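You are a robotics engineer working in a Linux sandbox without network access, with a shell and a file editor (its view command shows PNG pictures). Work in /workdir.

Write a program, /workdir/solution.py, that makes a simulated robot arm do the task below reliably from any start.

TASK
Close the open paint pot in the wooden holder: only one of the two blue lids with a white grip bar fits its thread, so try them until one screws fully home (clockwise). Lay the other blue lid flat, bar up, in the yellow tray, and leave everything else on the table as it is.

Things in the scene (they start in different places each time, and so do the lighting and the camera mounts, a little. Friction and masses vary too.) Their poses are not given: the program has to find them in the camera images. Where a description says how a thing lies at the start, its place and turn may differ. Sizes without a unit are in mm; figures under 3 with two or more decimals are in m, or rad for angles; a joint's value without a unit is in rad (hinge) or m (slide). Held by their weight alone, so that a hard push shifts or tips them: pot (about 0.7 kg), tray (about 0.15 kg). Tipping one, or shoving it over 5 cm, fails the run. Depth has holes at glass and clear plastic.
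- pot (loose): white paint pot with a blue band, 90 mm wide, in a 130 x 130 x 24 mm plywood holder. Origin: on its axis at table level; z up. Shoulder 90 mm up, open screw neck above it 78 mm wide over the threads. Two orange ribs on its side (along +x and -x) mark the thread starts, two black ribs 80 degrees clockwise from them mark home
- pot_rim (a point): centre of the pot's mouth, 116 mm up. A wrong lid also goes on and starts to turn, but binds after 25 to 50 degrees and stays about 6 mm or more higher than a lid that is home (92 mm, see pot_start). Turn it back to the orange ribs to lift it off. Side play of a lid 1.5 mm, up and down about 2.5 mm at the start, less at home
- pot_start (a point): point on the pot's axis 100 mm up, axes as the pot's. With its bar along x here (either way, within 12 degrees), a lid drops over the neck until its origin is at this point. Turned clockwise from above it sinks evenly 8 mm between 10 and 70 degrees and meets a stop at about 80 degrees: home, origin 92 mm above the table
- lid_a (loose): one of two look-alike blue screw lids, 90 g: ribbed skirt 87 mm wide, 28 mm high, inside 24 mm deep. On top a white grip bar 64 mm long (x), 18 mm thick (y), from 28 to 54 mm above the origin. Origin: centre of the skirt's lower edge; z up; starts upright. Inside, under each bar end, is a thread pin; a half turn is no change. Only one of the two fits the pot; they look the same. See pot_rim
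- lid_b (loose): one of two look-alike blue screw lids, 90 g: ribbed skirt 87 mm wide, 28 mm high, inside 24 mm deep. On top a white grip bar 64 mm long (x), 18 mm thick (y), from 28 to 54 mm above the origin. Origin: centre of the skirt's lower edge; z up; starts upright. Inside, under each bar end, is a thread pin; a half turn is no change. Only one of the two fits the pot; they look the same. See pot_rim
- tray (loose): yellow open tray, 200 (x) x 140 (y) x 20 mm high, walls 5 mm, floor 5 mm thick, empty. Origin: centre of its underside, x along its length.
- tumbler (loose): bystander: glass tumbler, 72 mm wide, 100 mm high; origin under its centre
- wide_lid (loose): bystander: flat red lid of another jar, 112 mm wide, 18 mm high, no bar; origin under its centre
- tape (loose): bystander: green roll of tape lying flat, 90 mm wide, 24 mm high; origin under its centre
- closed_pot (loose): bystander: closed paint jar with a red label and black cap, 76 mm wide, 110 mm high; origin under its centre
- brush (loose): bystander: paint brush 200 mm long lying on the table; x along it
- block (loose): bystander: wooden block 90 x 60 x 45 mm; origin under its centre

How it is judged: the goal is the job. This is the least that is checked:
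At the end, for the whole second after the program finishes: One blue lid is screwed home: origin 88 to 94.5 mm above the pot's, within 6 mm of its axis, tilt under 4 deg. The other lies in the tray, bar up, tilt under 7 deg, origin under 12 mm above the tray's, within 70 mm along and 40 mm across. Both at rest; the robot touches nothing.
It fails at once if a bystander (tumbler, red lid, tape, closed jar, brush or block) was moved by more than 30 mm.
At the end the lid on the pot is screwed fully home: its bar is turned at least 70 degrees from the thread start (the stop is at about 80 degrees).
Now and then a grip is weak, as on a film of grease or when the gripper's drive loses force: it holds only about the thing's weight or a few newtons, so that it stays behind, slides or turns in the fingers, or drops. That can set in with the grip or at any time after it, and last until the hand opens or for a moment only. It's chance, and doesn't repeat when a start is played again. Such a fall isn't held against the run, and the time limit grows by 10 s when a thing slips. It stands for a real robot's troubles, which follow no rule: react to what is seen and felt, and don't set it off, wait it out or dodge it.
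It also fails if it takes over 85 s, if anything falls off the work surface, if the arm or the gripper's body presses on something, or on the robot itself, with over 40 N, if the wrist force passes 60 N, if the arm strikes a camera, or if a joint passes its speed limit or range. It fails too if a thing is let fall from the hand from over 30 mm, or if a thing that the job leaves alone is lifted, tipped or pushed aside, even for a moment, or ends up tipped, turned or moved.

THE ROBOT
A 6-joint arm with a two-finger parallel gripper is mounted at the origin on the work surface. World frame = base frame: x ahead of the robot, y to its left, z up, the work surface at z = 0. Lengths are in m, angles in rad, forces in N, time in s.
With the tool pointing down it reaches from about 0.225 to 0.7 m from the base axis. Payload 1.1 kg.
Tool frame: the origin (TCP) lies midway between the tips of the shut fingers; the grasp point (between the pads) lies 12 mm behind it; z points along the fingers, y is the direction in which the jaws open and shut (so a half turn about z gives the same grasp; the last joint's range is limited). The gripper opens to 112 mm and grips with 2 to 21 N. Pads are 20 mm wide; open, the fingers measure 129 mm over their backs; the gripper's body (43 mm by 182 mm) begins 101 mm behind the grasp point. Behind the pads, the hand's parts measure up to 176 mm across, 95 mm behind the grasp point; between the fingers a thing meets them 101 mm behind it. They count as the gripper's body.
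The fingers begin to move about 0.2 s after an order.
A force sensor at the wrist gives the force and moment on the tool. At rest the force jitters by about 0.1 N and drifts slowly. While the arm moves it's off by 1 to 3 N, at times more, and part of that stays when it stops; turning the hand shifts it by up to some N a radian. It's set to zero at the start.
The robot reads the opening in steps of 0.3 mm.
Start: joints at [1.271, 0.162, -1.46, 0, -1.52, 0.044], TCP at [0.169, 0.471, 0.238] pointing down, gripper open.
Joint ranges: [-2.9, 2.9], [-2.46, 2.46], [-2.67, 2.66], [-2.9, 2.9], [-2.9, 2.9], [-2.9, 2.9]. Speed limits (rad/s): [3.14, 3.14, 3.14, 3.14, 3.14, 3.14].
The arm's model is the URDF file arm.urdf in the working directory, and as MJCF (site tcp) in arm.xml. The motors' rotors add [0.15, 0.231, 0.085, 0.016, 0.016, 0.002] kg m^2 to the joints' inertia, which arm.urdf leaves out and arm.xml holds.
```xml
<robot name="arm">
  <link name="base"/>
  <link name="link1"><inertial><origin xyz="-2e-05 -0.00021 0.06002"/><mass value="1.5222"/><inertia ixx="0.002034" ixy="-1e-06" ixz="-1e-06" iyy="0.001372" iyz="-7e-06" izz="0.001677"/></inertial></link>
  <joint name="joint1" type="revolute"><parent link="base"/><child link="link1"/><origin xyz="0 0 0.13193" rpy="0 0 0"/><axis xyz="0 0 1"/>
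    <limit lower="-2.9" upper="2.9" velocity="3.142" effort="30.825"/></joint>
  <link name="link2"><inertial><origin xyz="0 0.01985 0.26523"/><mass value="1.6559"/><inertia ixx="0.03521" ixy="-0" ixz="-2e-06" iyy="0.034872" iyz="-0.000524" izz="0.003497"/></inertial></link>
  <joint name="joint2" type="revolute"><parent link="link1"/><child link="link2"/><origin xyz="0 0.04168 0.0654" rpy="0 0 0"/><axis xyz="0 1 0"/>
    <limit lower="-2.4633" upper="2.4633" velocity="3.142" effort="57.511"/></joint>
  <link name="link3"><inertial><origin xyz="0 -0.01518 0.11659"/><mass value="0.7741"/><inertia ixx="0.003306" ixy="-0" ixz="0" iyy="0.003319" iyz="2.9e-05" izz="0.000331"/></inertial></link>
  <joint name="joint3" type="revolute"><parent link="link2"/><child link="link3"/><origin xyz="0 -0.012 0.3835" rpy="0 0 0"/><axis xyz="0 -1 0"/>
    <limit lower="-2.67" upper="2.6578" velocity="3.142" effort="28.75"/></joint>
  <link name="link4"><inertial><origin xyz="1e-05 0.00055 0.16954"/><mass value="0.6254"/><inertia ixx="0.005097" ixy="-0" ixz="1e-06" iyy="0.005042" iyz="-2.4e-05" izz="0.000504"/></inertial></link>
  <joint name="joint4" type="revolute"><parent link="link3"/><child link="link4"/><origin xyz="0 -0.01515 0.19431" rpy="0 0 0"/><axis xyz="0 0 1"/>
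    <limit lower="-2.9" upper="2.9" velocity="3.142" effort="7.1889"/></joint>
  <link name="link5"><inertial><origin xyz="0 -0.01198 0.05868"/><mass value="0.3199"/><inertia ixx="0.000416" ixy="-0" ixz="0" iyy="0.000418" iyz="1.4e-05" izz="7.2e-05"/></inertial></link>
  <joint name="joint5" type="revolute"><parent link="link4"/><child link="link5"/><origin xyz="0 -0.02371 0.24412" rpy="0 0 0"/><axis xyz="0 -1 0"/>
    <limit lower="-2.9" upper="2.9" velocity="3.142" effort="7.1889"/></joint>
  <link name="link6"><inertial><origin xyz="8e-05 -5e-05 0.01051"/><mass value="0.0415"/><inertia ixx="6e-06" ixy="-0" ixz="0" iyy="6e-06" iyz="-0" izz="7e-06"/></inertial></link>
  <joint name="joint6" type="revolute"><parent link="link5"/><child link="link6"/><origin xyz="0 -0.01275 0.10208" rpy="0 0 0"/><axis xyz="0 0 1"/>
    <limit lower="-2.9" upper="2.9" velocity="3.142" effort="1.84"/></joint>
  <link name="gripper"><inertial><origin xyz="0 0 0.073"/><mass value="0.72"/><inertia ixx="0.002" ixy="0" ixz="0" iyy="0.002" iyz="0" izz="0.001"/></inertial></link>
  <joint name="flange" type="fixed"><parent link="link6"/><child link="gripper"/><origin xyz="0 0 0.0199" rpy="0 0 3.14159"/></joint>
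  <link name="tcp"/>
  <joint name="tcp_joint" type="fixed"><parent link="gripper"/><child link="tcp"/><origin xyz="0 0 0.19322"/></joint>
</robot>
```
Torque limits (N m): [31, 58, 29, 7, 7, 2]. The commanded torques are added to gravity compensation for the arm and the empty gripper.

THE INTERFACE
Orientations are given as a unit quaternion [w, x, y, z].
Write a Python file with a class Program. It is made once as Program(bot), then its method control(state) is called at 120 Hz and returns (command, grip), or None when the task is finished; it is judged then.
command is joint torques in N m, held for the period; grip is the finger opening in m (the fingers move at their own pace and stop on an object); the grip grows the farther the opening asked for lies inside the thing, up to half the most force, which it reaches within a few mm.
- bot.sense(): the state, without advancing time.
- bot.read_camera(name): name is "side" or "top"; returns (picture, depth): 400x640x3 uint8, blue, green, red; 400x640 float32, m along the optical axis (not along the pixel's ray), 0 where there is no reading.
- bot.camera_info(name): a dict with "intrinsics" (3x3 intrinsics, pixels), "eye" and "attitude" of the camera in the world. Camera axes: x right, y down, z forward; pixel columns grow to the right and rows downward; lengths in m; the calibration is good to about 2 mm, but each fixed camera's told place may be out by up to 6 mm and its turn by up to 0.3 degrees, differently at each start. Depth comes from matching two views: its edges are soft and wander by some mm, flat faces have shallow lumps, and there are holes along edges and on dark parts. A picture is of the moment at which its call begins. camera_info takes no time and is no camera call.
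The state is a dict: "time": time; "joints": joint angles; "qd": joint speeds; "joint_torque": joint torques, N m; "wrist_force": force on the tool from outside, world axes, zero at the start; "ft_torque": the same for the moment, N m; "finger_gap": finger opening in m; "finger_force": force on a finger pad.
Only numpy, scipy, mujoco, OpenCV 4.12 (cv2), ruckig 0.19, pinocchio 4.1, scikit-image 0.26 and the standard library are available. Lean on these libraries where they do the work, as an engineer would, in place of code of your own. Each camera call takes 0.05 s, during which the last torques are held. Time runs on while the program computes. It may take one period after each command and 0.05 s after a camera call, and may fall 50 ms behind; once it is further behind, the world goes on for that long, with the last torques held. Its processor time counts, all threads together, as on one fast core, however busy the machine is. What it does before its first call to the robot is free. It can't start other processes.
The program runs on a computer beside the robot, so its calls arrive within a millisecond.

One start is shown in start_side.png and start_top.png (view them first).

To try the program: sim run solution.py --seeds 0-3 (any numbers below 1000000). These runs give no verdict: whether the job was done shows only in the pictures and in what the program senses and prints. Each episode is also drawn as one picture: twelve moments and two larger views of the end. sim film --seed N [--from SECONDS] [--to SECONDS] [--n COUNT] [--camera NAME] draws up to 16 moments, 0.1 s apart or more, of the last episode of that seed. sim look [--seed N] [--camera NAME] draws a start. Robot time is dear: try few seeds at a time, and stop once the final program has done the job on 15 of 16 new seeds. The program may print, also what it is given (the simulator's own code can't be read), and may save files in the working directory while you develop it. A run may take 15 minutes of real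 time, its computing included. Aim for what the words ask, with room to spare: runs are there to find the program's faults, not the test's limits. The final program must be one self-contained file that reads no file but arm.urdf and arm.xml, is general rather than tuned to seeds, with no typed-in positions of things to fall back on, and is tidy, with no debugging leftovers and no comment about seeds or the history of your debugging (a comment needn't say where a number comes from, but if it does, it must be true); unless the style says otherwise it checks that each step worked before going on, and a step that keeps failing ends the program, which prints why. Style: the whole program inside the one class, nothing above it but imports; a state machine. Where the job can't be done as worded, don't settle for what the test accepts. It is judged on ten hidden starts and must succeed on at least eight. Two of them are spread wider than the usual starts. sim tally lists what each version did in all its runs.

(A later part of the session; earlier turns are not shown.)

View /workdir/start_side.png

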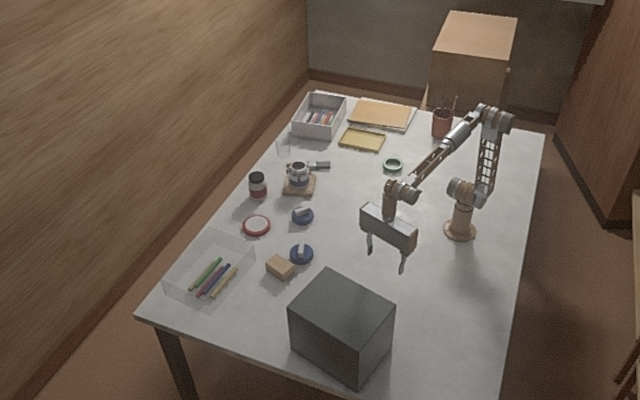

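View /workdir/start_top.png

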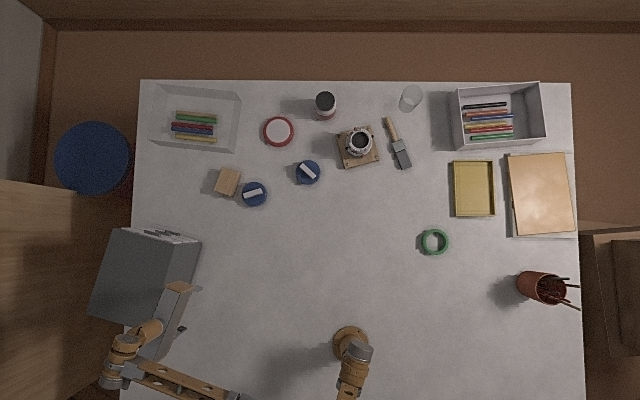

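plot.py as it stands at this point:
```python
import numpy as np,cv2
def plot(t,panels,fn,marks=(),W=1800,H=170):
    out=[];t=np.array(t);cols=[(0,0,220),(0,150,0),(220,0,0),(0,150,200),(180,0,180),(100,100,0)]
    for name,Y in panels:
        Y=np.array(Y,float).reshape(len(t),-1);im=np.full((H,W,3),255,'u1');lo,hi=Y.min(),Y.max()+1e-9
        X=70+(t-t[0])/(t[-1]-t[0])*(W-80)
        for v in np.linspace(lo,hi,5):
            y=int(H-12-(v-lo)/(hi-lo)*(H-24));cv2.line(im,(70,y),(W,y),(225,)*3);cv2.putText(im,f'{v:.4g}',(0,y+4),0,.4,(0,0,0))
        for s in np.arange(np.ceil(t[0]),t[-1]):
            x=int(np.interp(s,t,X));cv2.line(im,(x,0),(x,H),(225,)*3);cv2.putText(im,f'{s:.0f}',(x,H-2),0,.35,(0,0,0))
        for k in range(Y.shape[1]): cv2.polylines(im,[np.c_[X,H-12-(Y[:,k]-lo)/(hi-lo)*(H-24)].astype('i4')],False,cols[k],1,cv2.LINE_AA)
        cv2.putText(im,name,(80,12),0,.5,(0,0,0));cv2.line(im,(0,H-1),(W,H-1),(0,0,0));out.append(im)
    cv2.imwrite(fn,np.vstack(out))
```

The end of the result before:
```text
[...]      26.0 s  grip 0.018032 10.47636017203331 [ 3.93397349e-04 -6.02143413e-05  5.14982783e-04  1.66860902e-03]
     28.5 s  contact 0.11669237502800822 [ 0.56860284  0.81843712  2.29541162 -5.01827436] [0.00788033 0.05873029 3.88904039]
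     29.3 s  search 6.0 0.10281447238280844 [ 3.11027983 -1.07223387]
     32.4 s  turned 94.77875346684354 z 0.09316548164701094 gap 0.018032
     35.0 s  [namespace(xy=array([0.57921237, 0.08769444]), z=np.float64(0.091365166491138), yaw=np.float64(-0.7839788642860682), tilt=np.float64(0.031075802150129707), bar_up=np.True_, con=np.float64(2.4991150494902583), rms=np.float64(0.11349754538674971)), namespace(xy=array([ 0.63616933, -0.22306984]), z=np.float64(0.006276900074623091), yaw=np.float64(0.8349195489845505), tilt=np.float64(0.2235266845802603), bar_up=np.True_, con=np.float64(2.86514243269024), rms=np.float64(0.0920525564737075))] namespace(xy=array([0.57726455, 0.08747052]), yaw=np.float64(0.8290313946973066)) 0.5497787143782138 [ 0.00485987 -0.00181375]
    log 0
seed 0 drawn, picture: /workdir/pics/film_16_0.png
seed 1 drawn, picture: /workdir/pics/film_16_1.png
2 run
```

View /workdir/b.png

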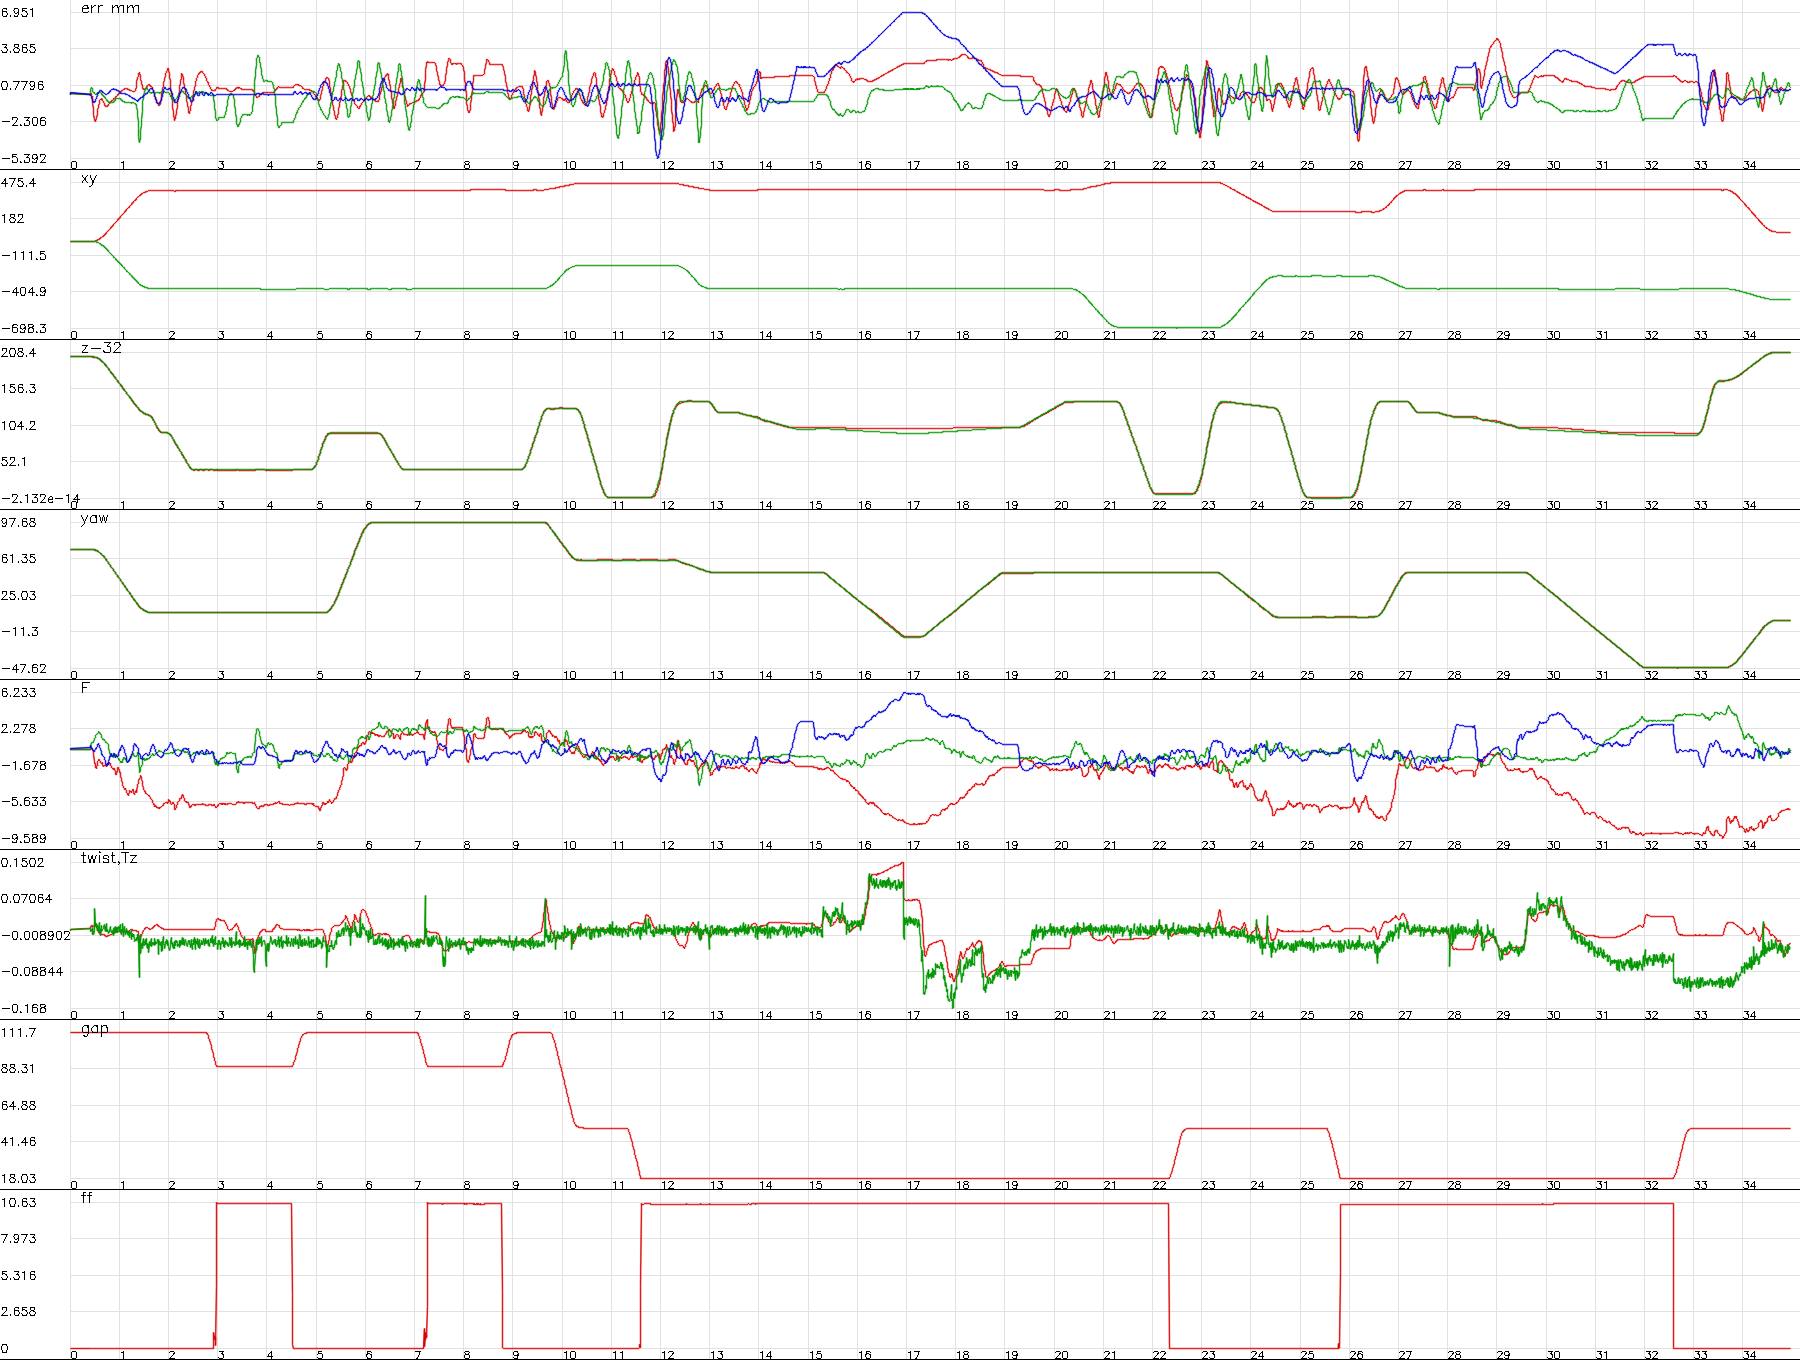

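```bash
cd /workdir; python3 - <<'E'
import pickle,numpy as np
from plot import plot
L,V=pickle.load(open('logs/0.pkl','rb'))
L=[l for l in L if 2<l['time']<12]
g=lambda k:np.array([l[k] for l in L]);P=g('pose');R=g('ref');q=g('joints')
w=g('time')<9.5
cl=lambda x,c:np.clip(x,-c,c)
plot(g('time'),[('xy,ref',cl(np.c_[P[:,:2]-R[0,:2],R[:,:2]-R[0,:2]]*1e3,12)),('err',(P-R)[:,:3]*1e3),('q1,q4',cl((q-q[0])[:,[0,3]]*1e3,20)),('tau123',g('tau')[:,:3]),('tau45',g('tau')[:,3:5]),('qd',cl(g('qd')[:,:5],.1)),('F',g('wrist_force')),('ff',g('finger_force'))],'b.png')
E
python3 - <<'E'
import sys,os
os.chdir('/workdir');sys.argv=['',1,14,36];exec(open('pl.py').read().replace("'b.png'","'c.png'"))
E
```

View /workdir/b.png

View /workdir/c.png

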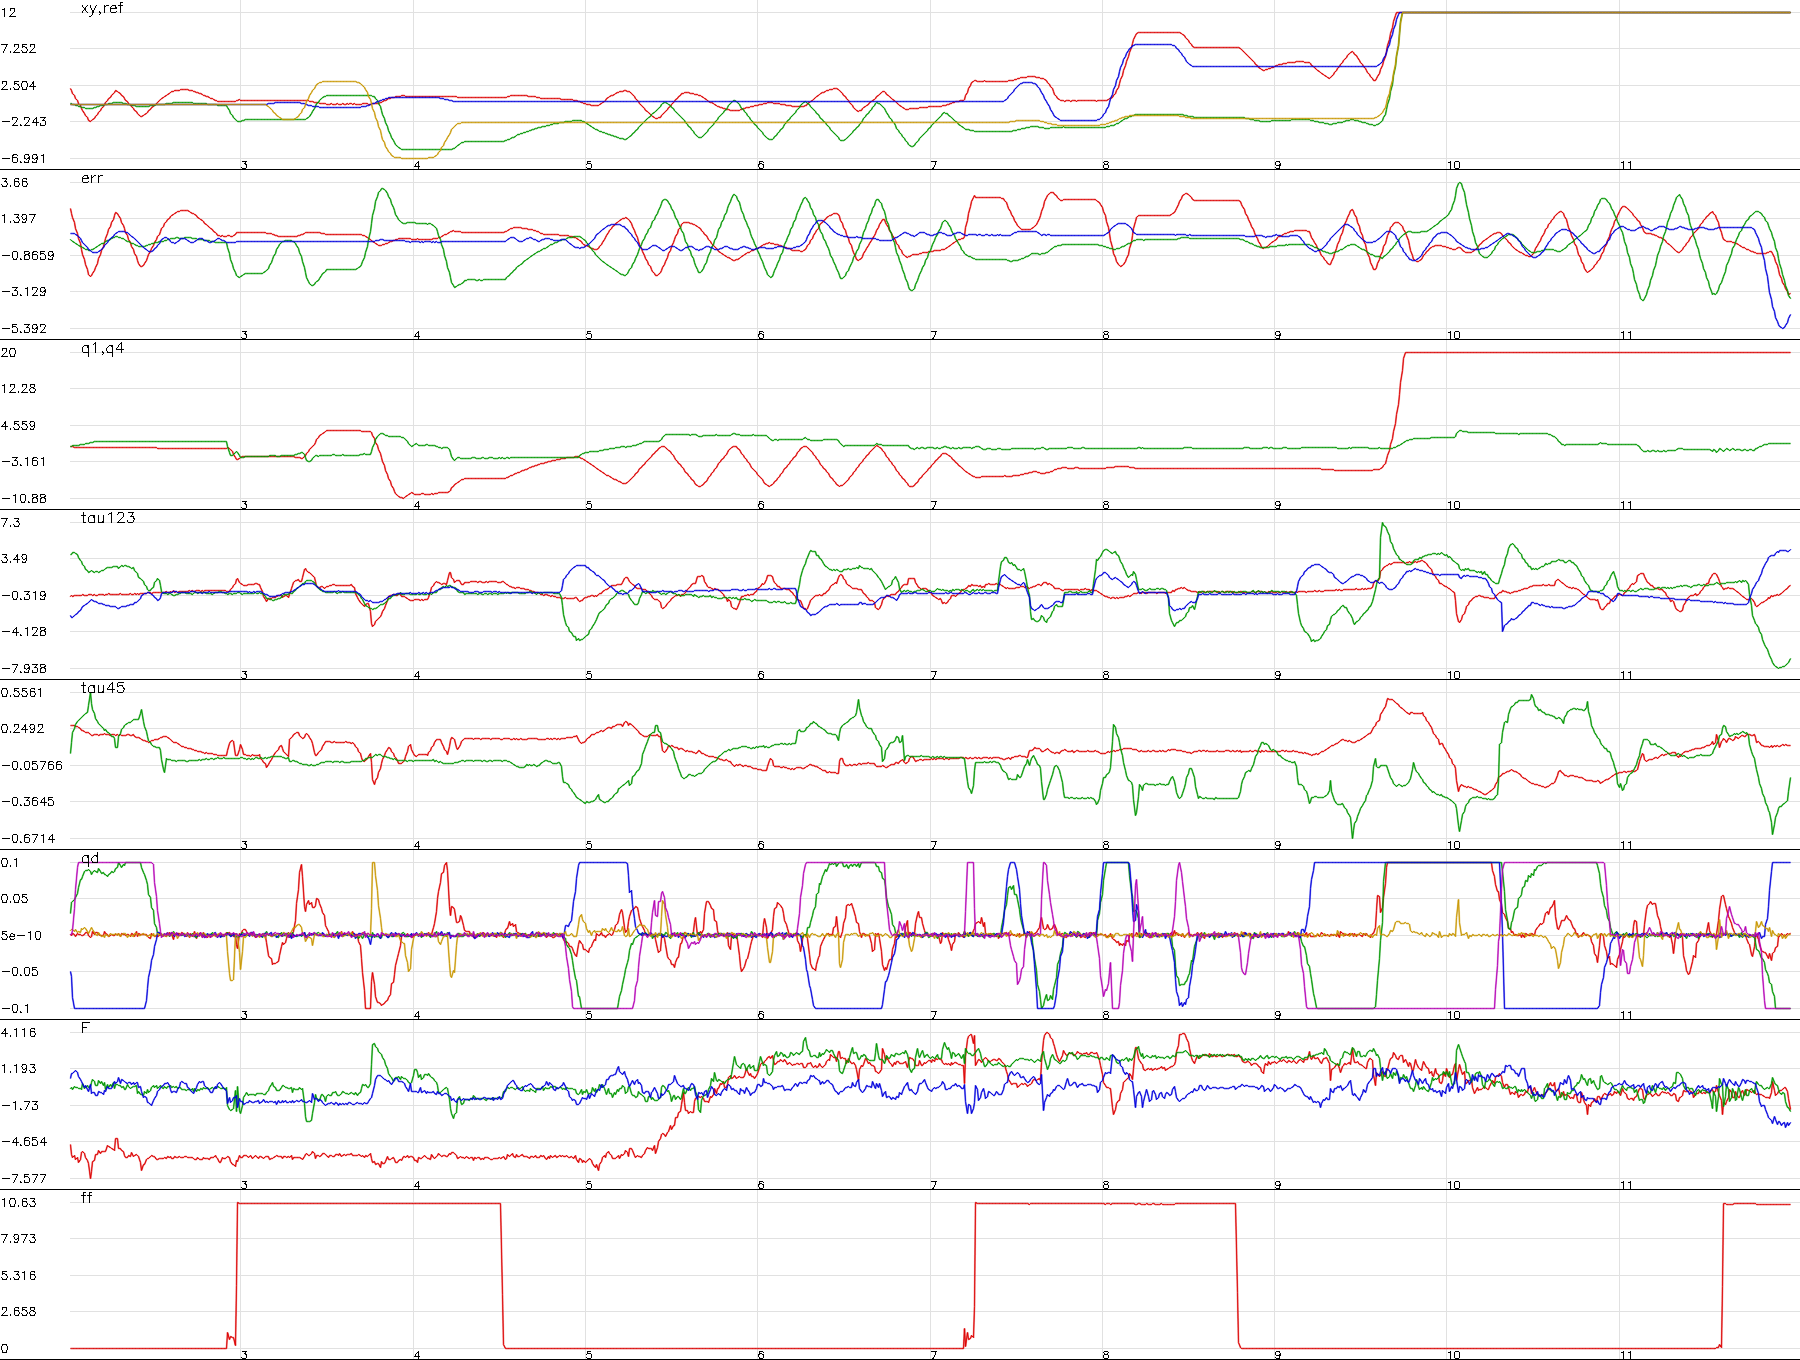

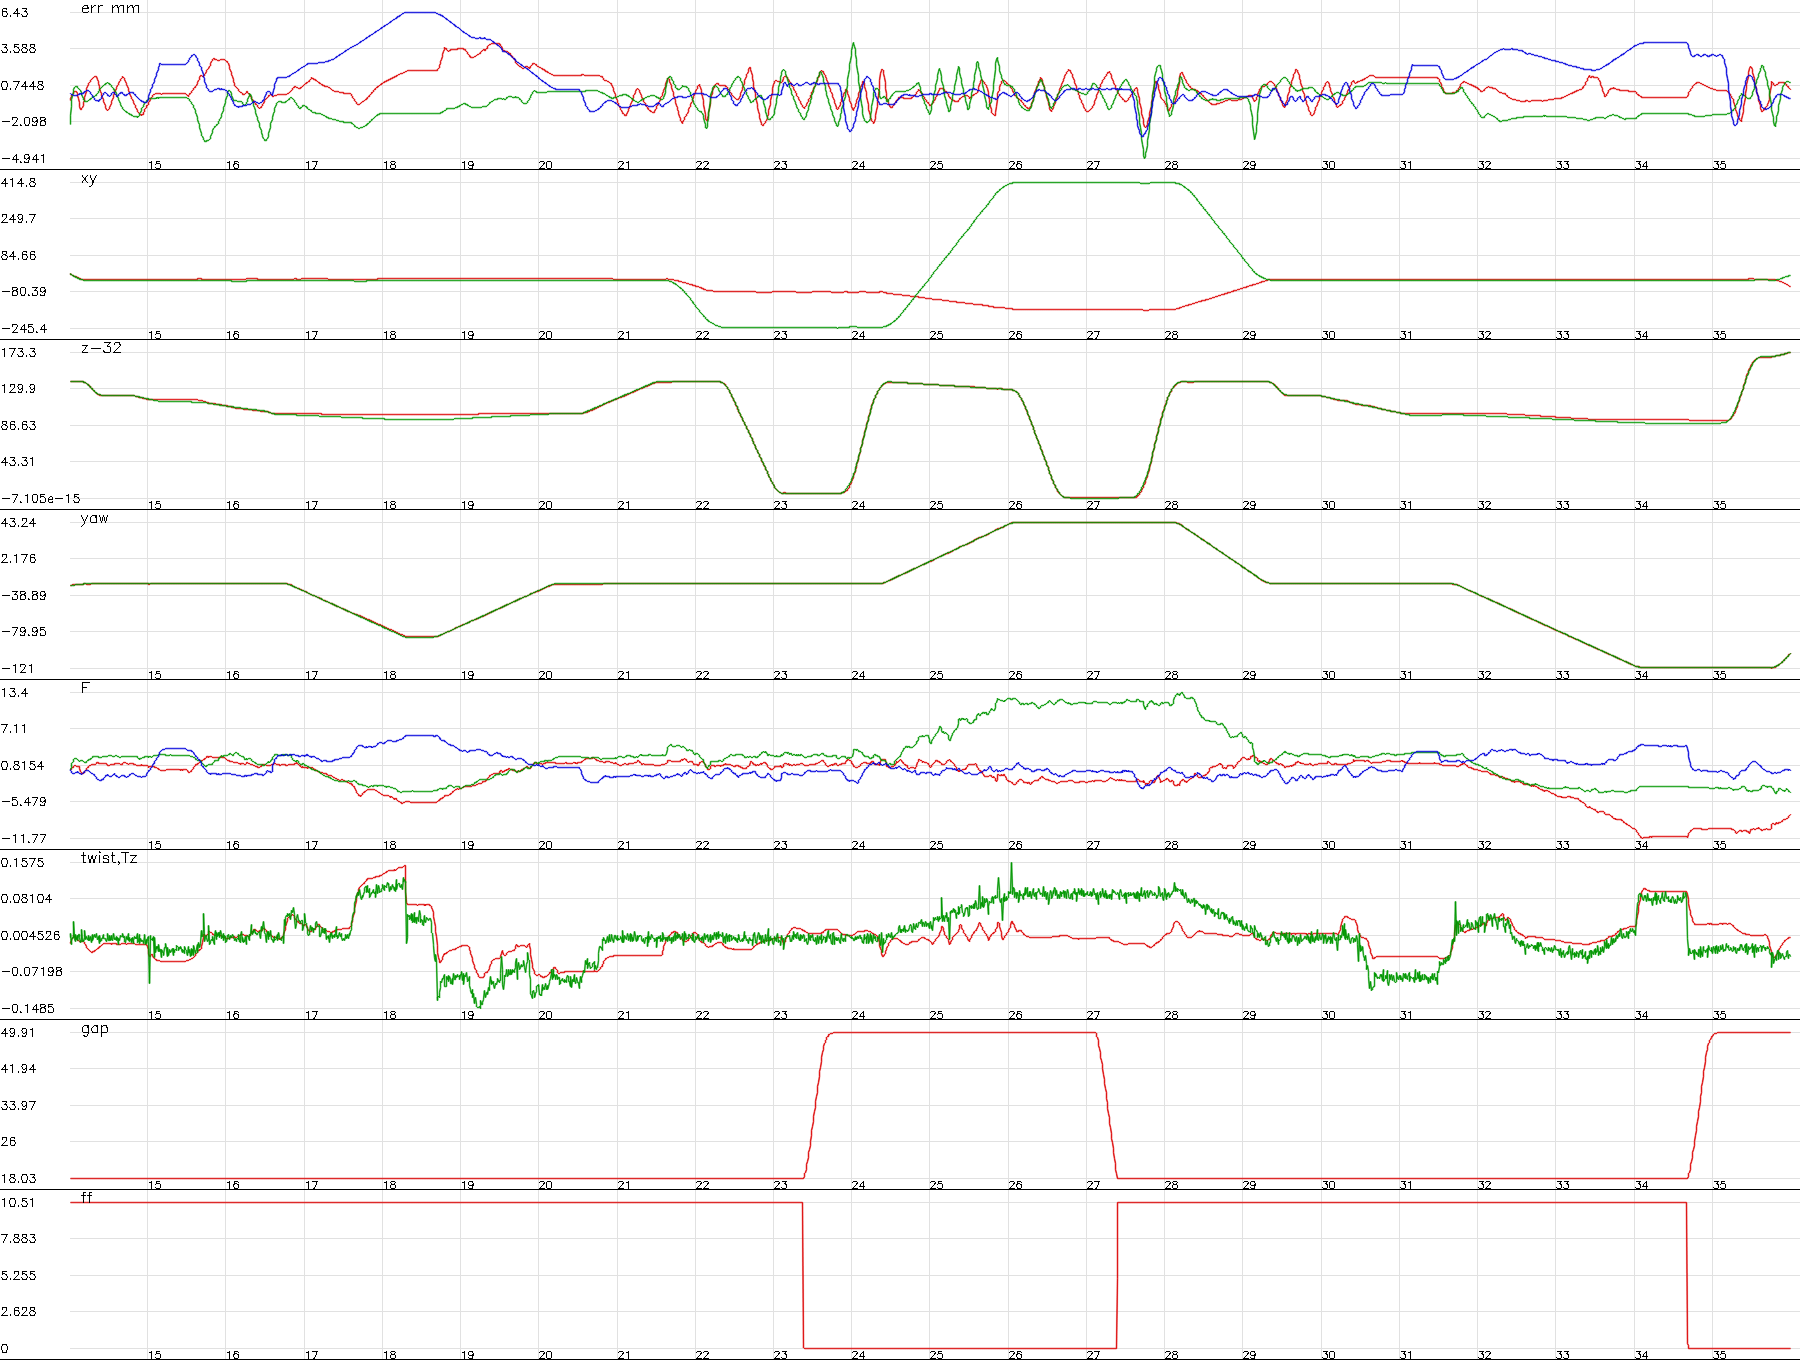

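```bash
cd /workdir; python3 - <<'E'
import pickle,numpy as np
from plot import plot
L,V=pickle.load(open('logs/0.pkl','rb'))
L=[l for l in L if 2<l['time']<16]
g=lambda k:np.array([l[k] for l in L]);q=g('joints');v=g('qd');t=g('time')
m=np.vstack([np.zeros(6),np.cumsum((v[1:]+v[:-1])/2/120,0)])
b=(q-q[0]-m)*1e3
plot(t,[(f'b{j}',b[:,j]) for j in range(6)]+[('v1',np.clip(np.c_[v[1:,0],np.diff(q[:,0])*120],-.1,.1)[np.r_[0,0:len(t)-1]]),('v5',np.clip(np.c_[v[1:,4],np.diff(q[:,4])*120],-.1,.1)[np.r_[0,0:len(t)-1]])],'b.png')
E
```

View /workdir/b.png

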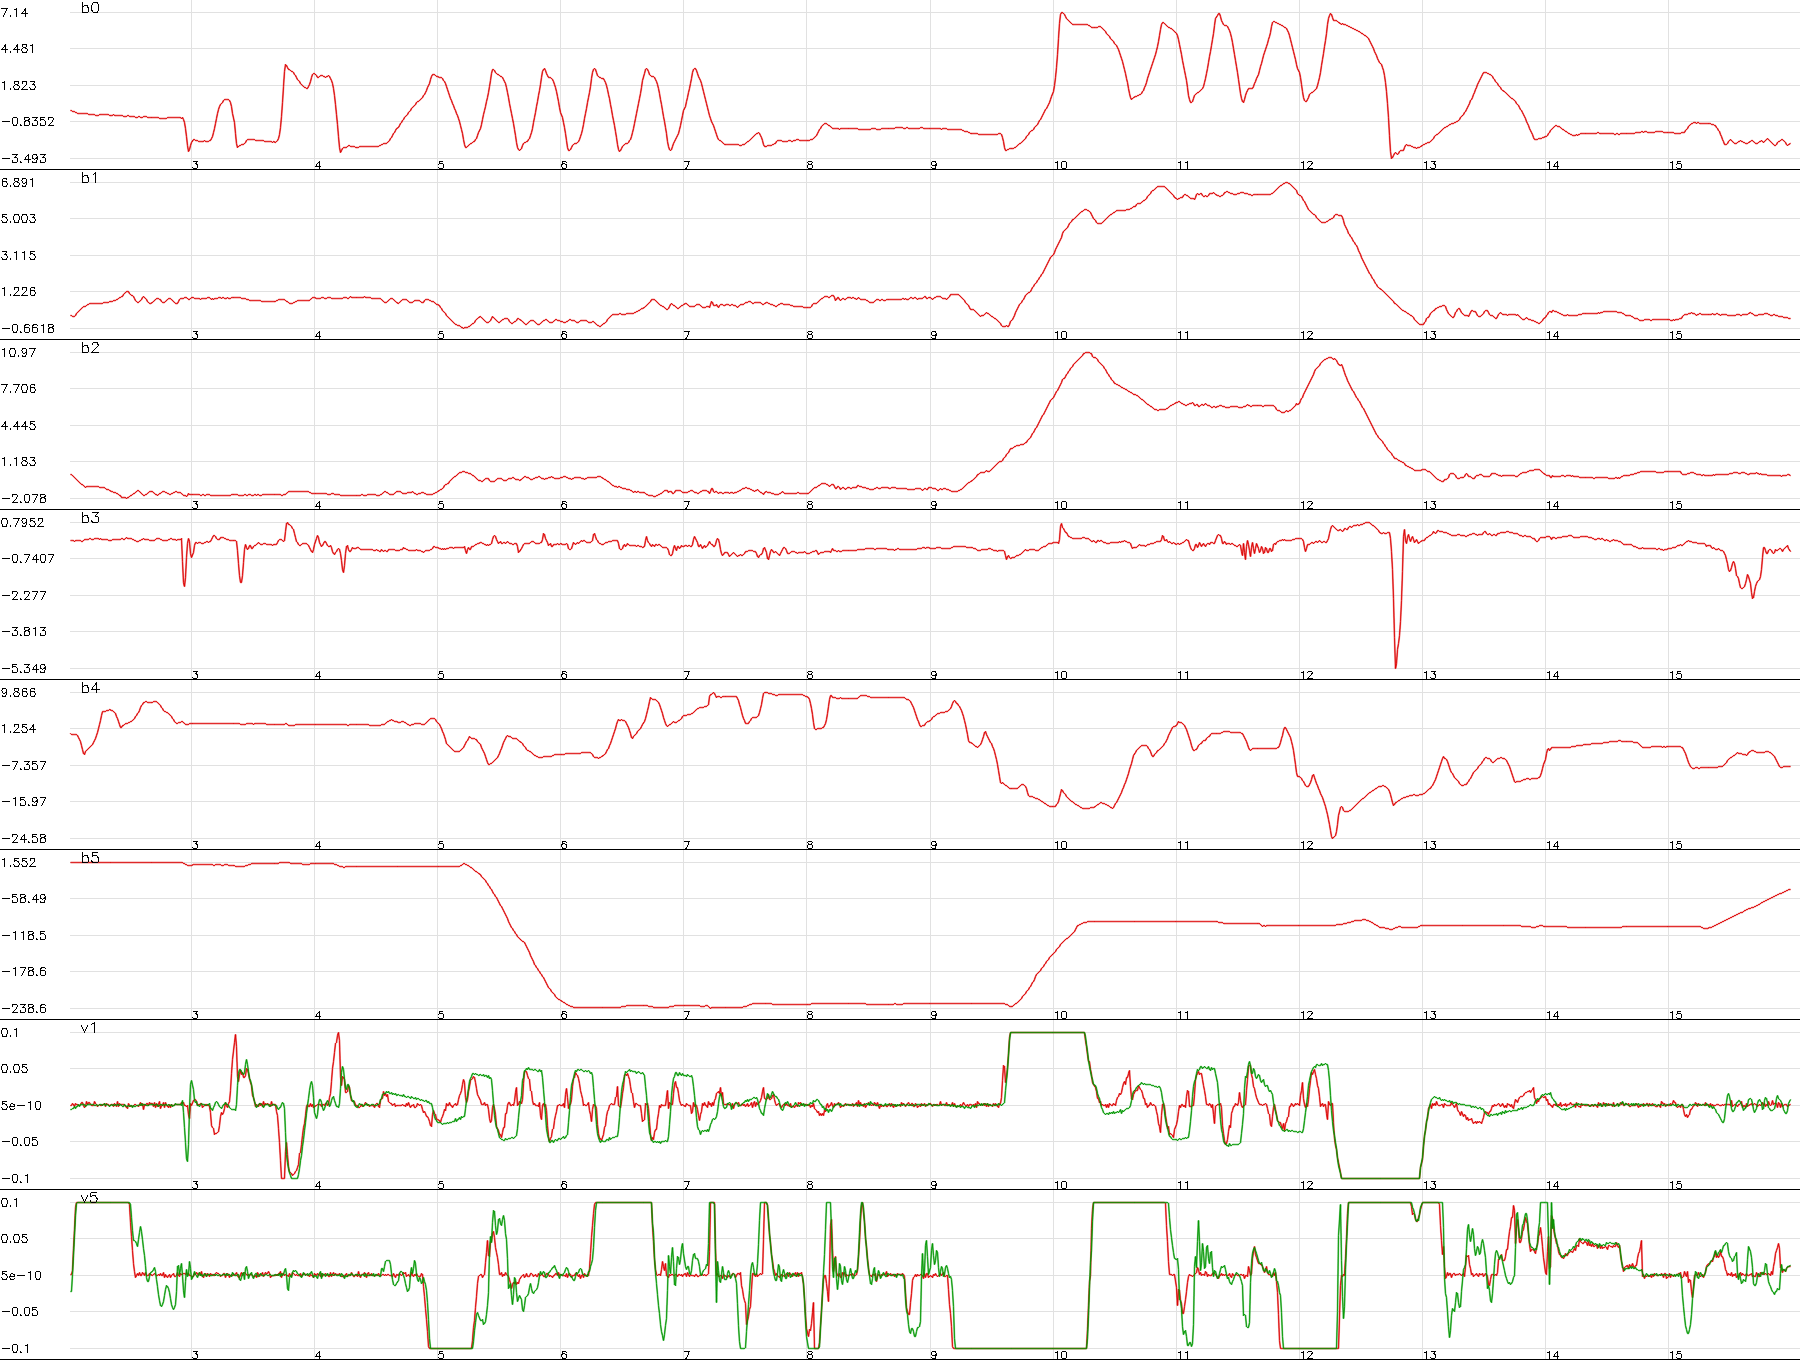

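```bash
cd /workdir; cat > bl.py <<'E'
import numpy as np, itertools
def sim(Jm,Jls,bl,Ks,Fm,Fl,kg,G):
    G=np.array(G); n=len(G); rng=np.random.default_rng(0); R=24
    kp,kdm,kdl,ki=[G[:,i:i+1] for i in range(4)]
    Jl=rng.uniform(*Jls,R);K=rng.uniform(*Ks,R);b=bl/2*rng.uniform(.7,1.4,R);F=Fm*rng.uniform(.7,1.3,R)
    q=np.zeros((n,R))+rng.uniform(-1,1,R)*bl;m=q+b*rng.uniform(-1,1,R);v=np.zeros((n,R))+rng.uniform(-1,1,R)*.08;w=v*0;I=v*0;qp=q-v/120;h=1/120/20;E=[]
    for k in range(240):
        vl=(q-qp)*120;qp=q.copy();I=np.clip(I-ki*kp*q/120,-Fm,Fm);u=-kp*q-kdm*w-kdl*vl+I
        for _ in range(20):
            d=m-q;p=d-np.clip(d,-b,b);f=np.where(p!=0,K*p+0.002*K*(w-v),0)
            w=w+h*(u-f)/Jm;w=w-np.clip(w,-h*F/Jm,h*F/Jm);v=v+h*(f-kg*q)/Jl;v=v-np.clip(v,-h*Fl/Jl,h*Fl/Jl);m=m+h*w;q=q+h*v
        E.append(q)
    E=np.array(E)*1e3;a=np.sqrt((E[48:100]**2).mean((0,2)));c=np.sqrt((E[150:]**2).mean((0,2)));mx=abs(E[150:]).max((0,2))
    print('base',G[0],a[0].round(2),c[0].round(2),mx[0].round(2))
    for i in np.argsort(a+c)[:14]: print(G[i],a[i].round(2),c[i].round(2),mx[i].round(2))
sim(.15,(.4,1.5),.0055,(1500,6000),.65,.05,0,[(400,18,0,5)]+list(itertools.product([150,250,400,600],[8,12,18],[0,10,20,30,45],[0,2,5])))
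sim(.016,(.03,.035),.010,(200,1000),.14,.01,1.6,[(50,1.8,0,5)]+list(itertools.product([20,35,50,70],[1,1.4,1.8],[0,.5,1,2,3],[0,2,5])))
E
python3 bl.py
```

```text
base [400  18   0   5] 2.2 2.36 6.18
[400  18  45   5] 0.99 0.35 0.78
[250   8  30   5] 0.88 0.46 0.97
[400  12  30   5] 1.03 0.39 1.32
[400  18  20   2] 1.08 0.38 1.79
[400  18  30   5] 1.09 0.38 1.1
[250   8  20   5] 0.95 0.55 0.96
[400  12  20   2] 1.13 0.43 1.63
[400  18  45   2] 1.11 0.47 1.13
[400   8  30   2] 1.0 0.58 2.56
[600  18  45   2] 0.93 0.65 2.23
[600  18  45   5] 0.9 0.69 2.36
[400   8  30   5] 1.02 0.6 2.73
[400  12  30   2] 1.13 0.49 1.57
[400   8  20   2] 1.14 0.49 1.46
base [50.   1.8  0.   5. ] 2.3 1.82 7.65
[50.   1.8  1.   5. ] 1.0 0.57 1.65
[50.   1.8  0.5  2. ] 1.06 0.62 1.64
[35.   1.4  2.   5. ] 1.02 0.68 1.32
[50.   1.4  1.   5. ] 1.18 0.52 0.9
[50.   1.8  1.   2. ] 1.12 0.6 1.24
[35.   1.8  3.   5. ] 1.0 0.77 1.41
[50.   1.8  0.5  5. ] 1.19 0.58 1.38
[50.   1.4  2.   5. ] 1.27 0.52 1.33
[50.   1.8  2.   2. ] 1.2 0.63 2.11
[50.   1.8  2.   5. ] 1.29 0.56 1.09
[50.   1.4  1.   2. ] 1.16 0.72 2.3
[50.   1.4  0.5  2. ] 1.23 0.66 1.95
[35.  1.  1.  5.] 1.21 0.69 1.33
[70.   1.8  1.   2. ] 1.52 0.43 0.89
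```

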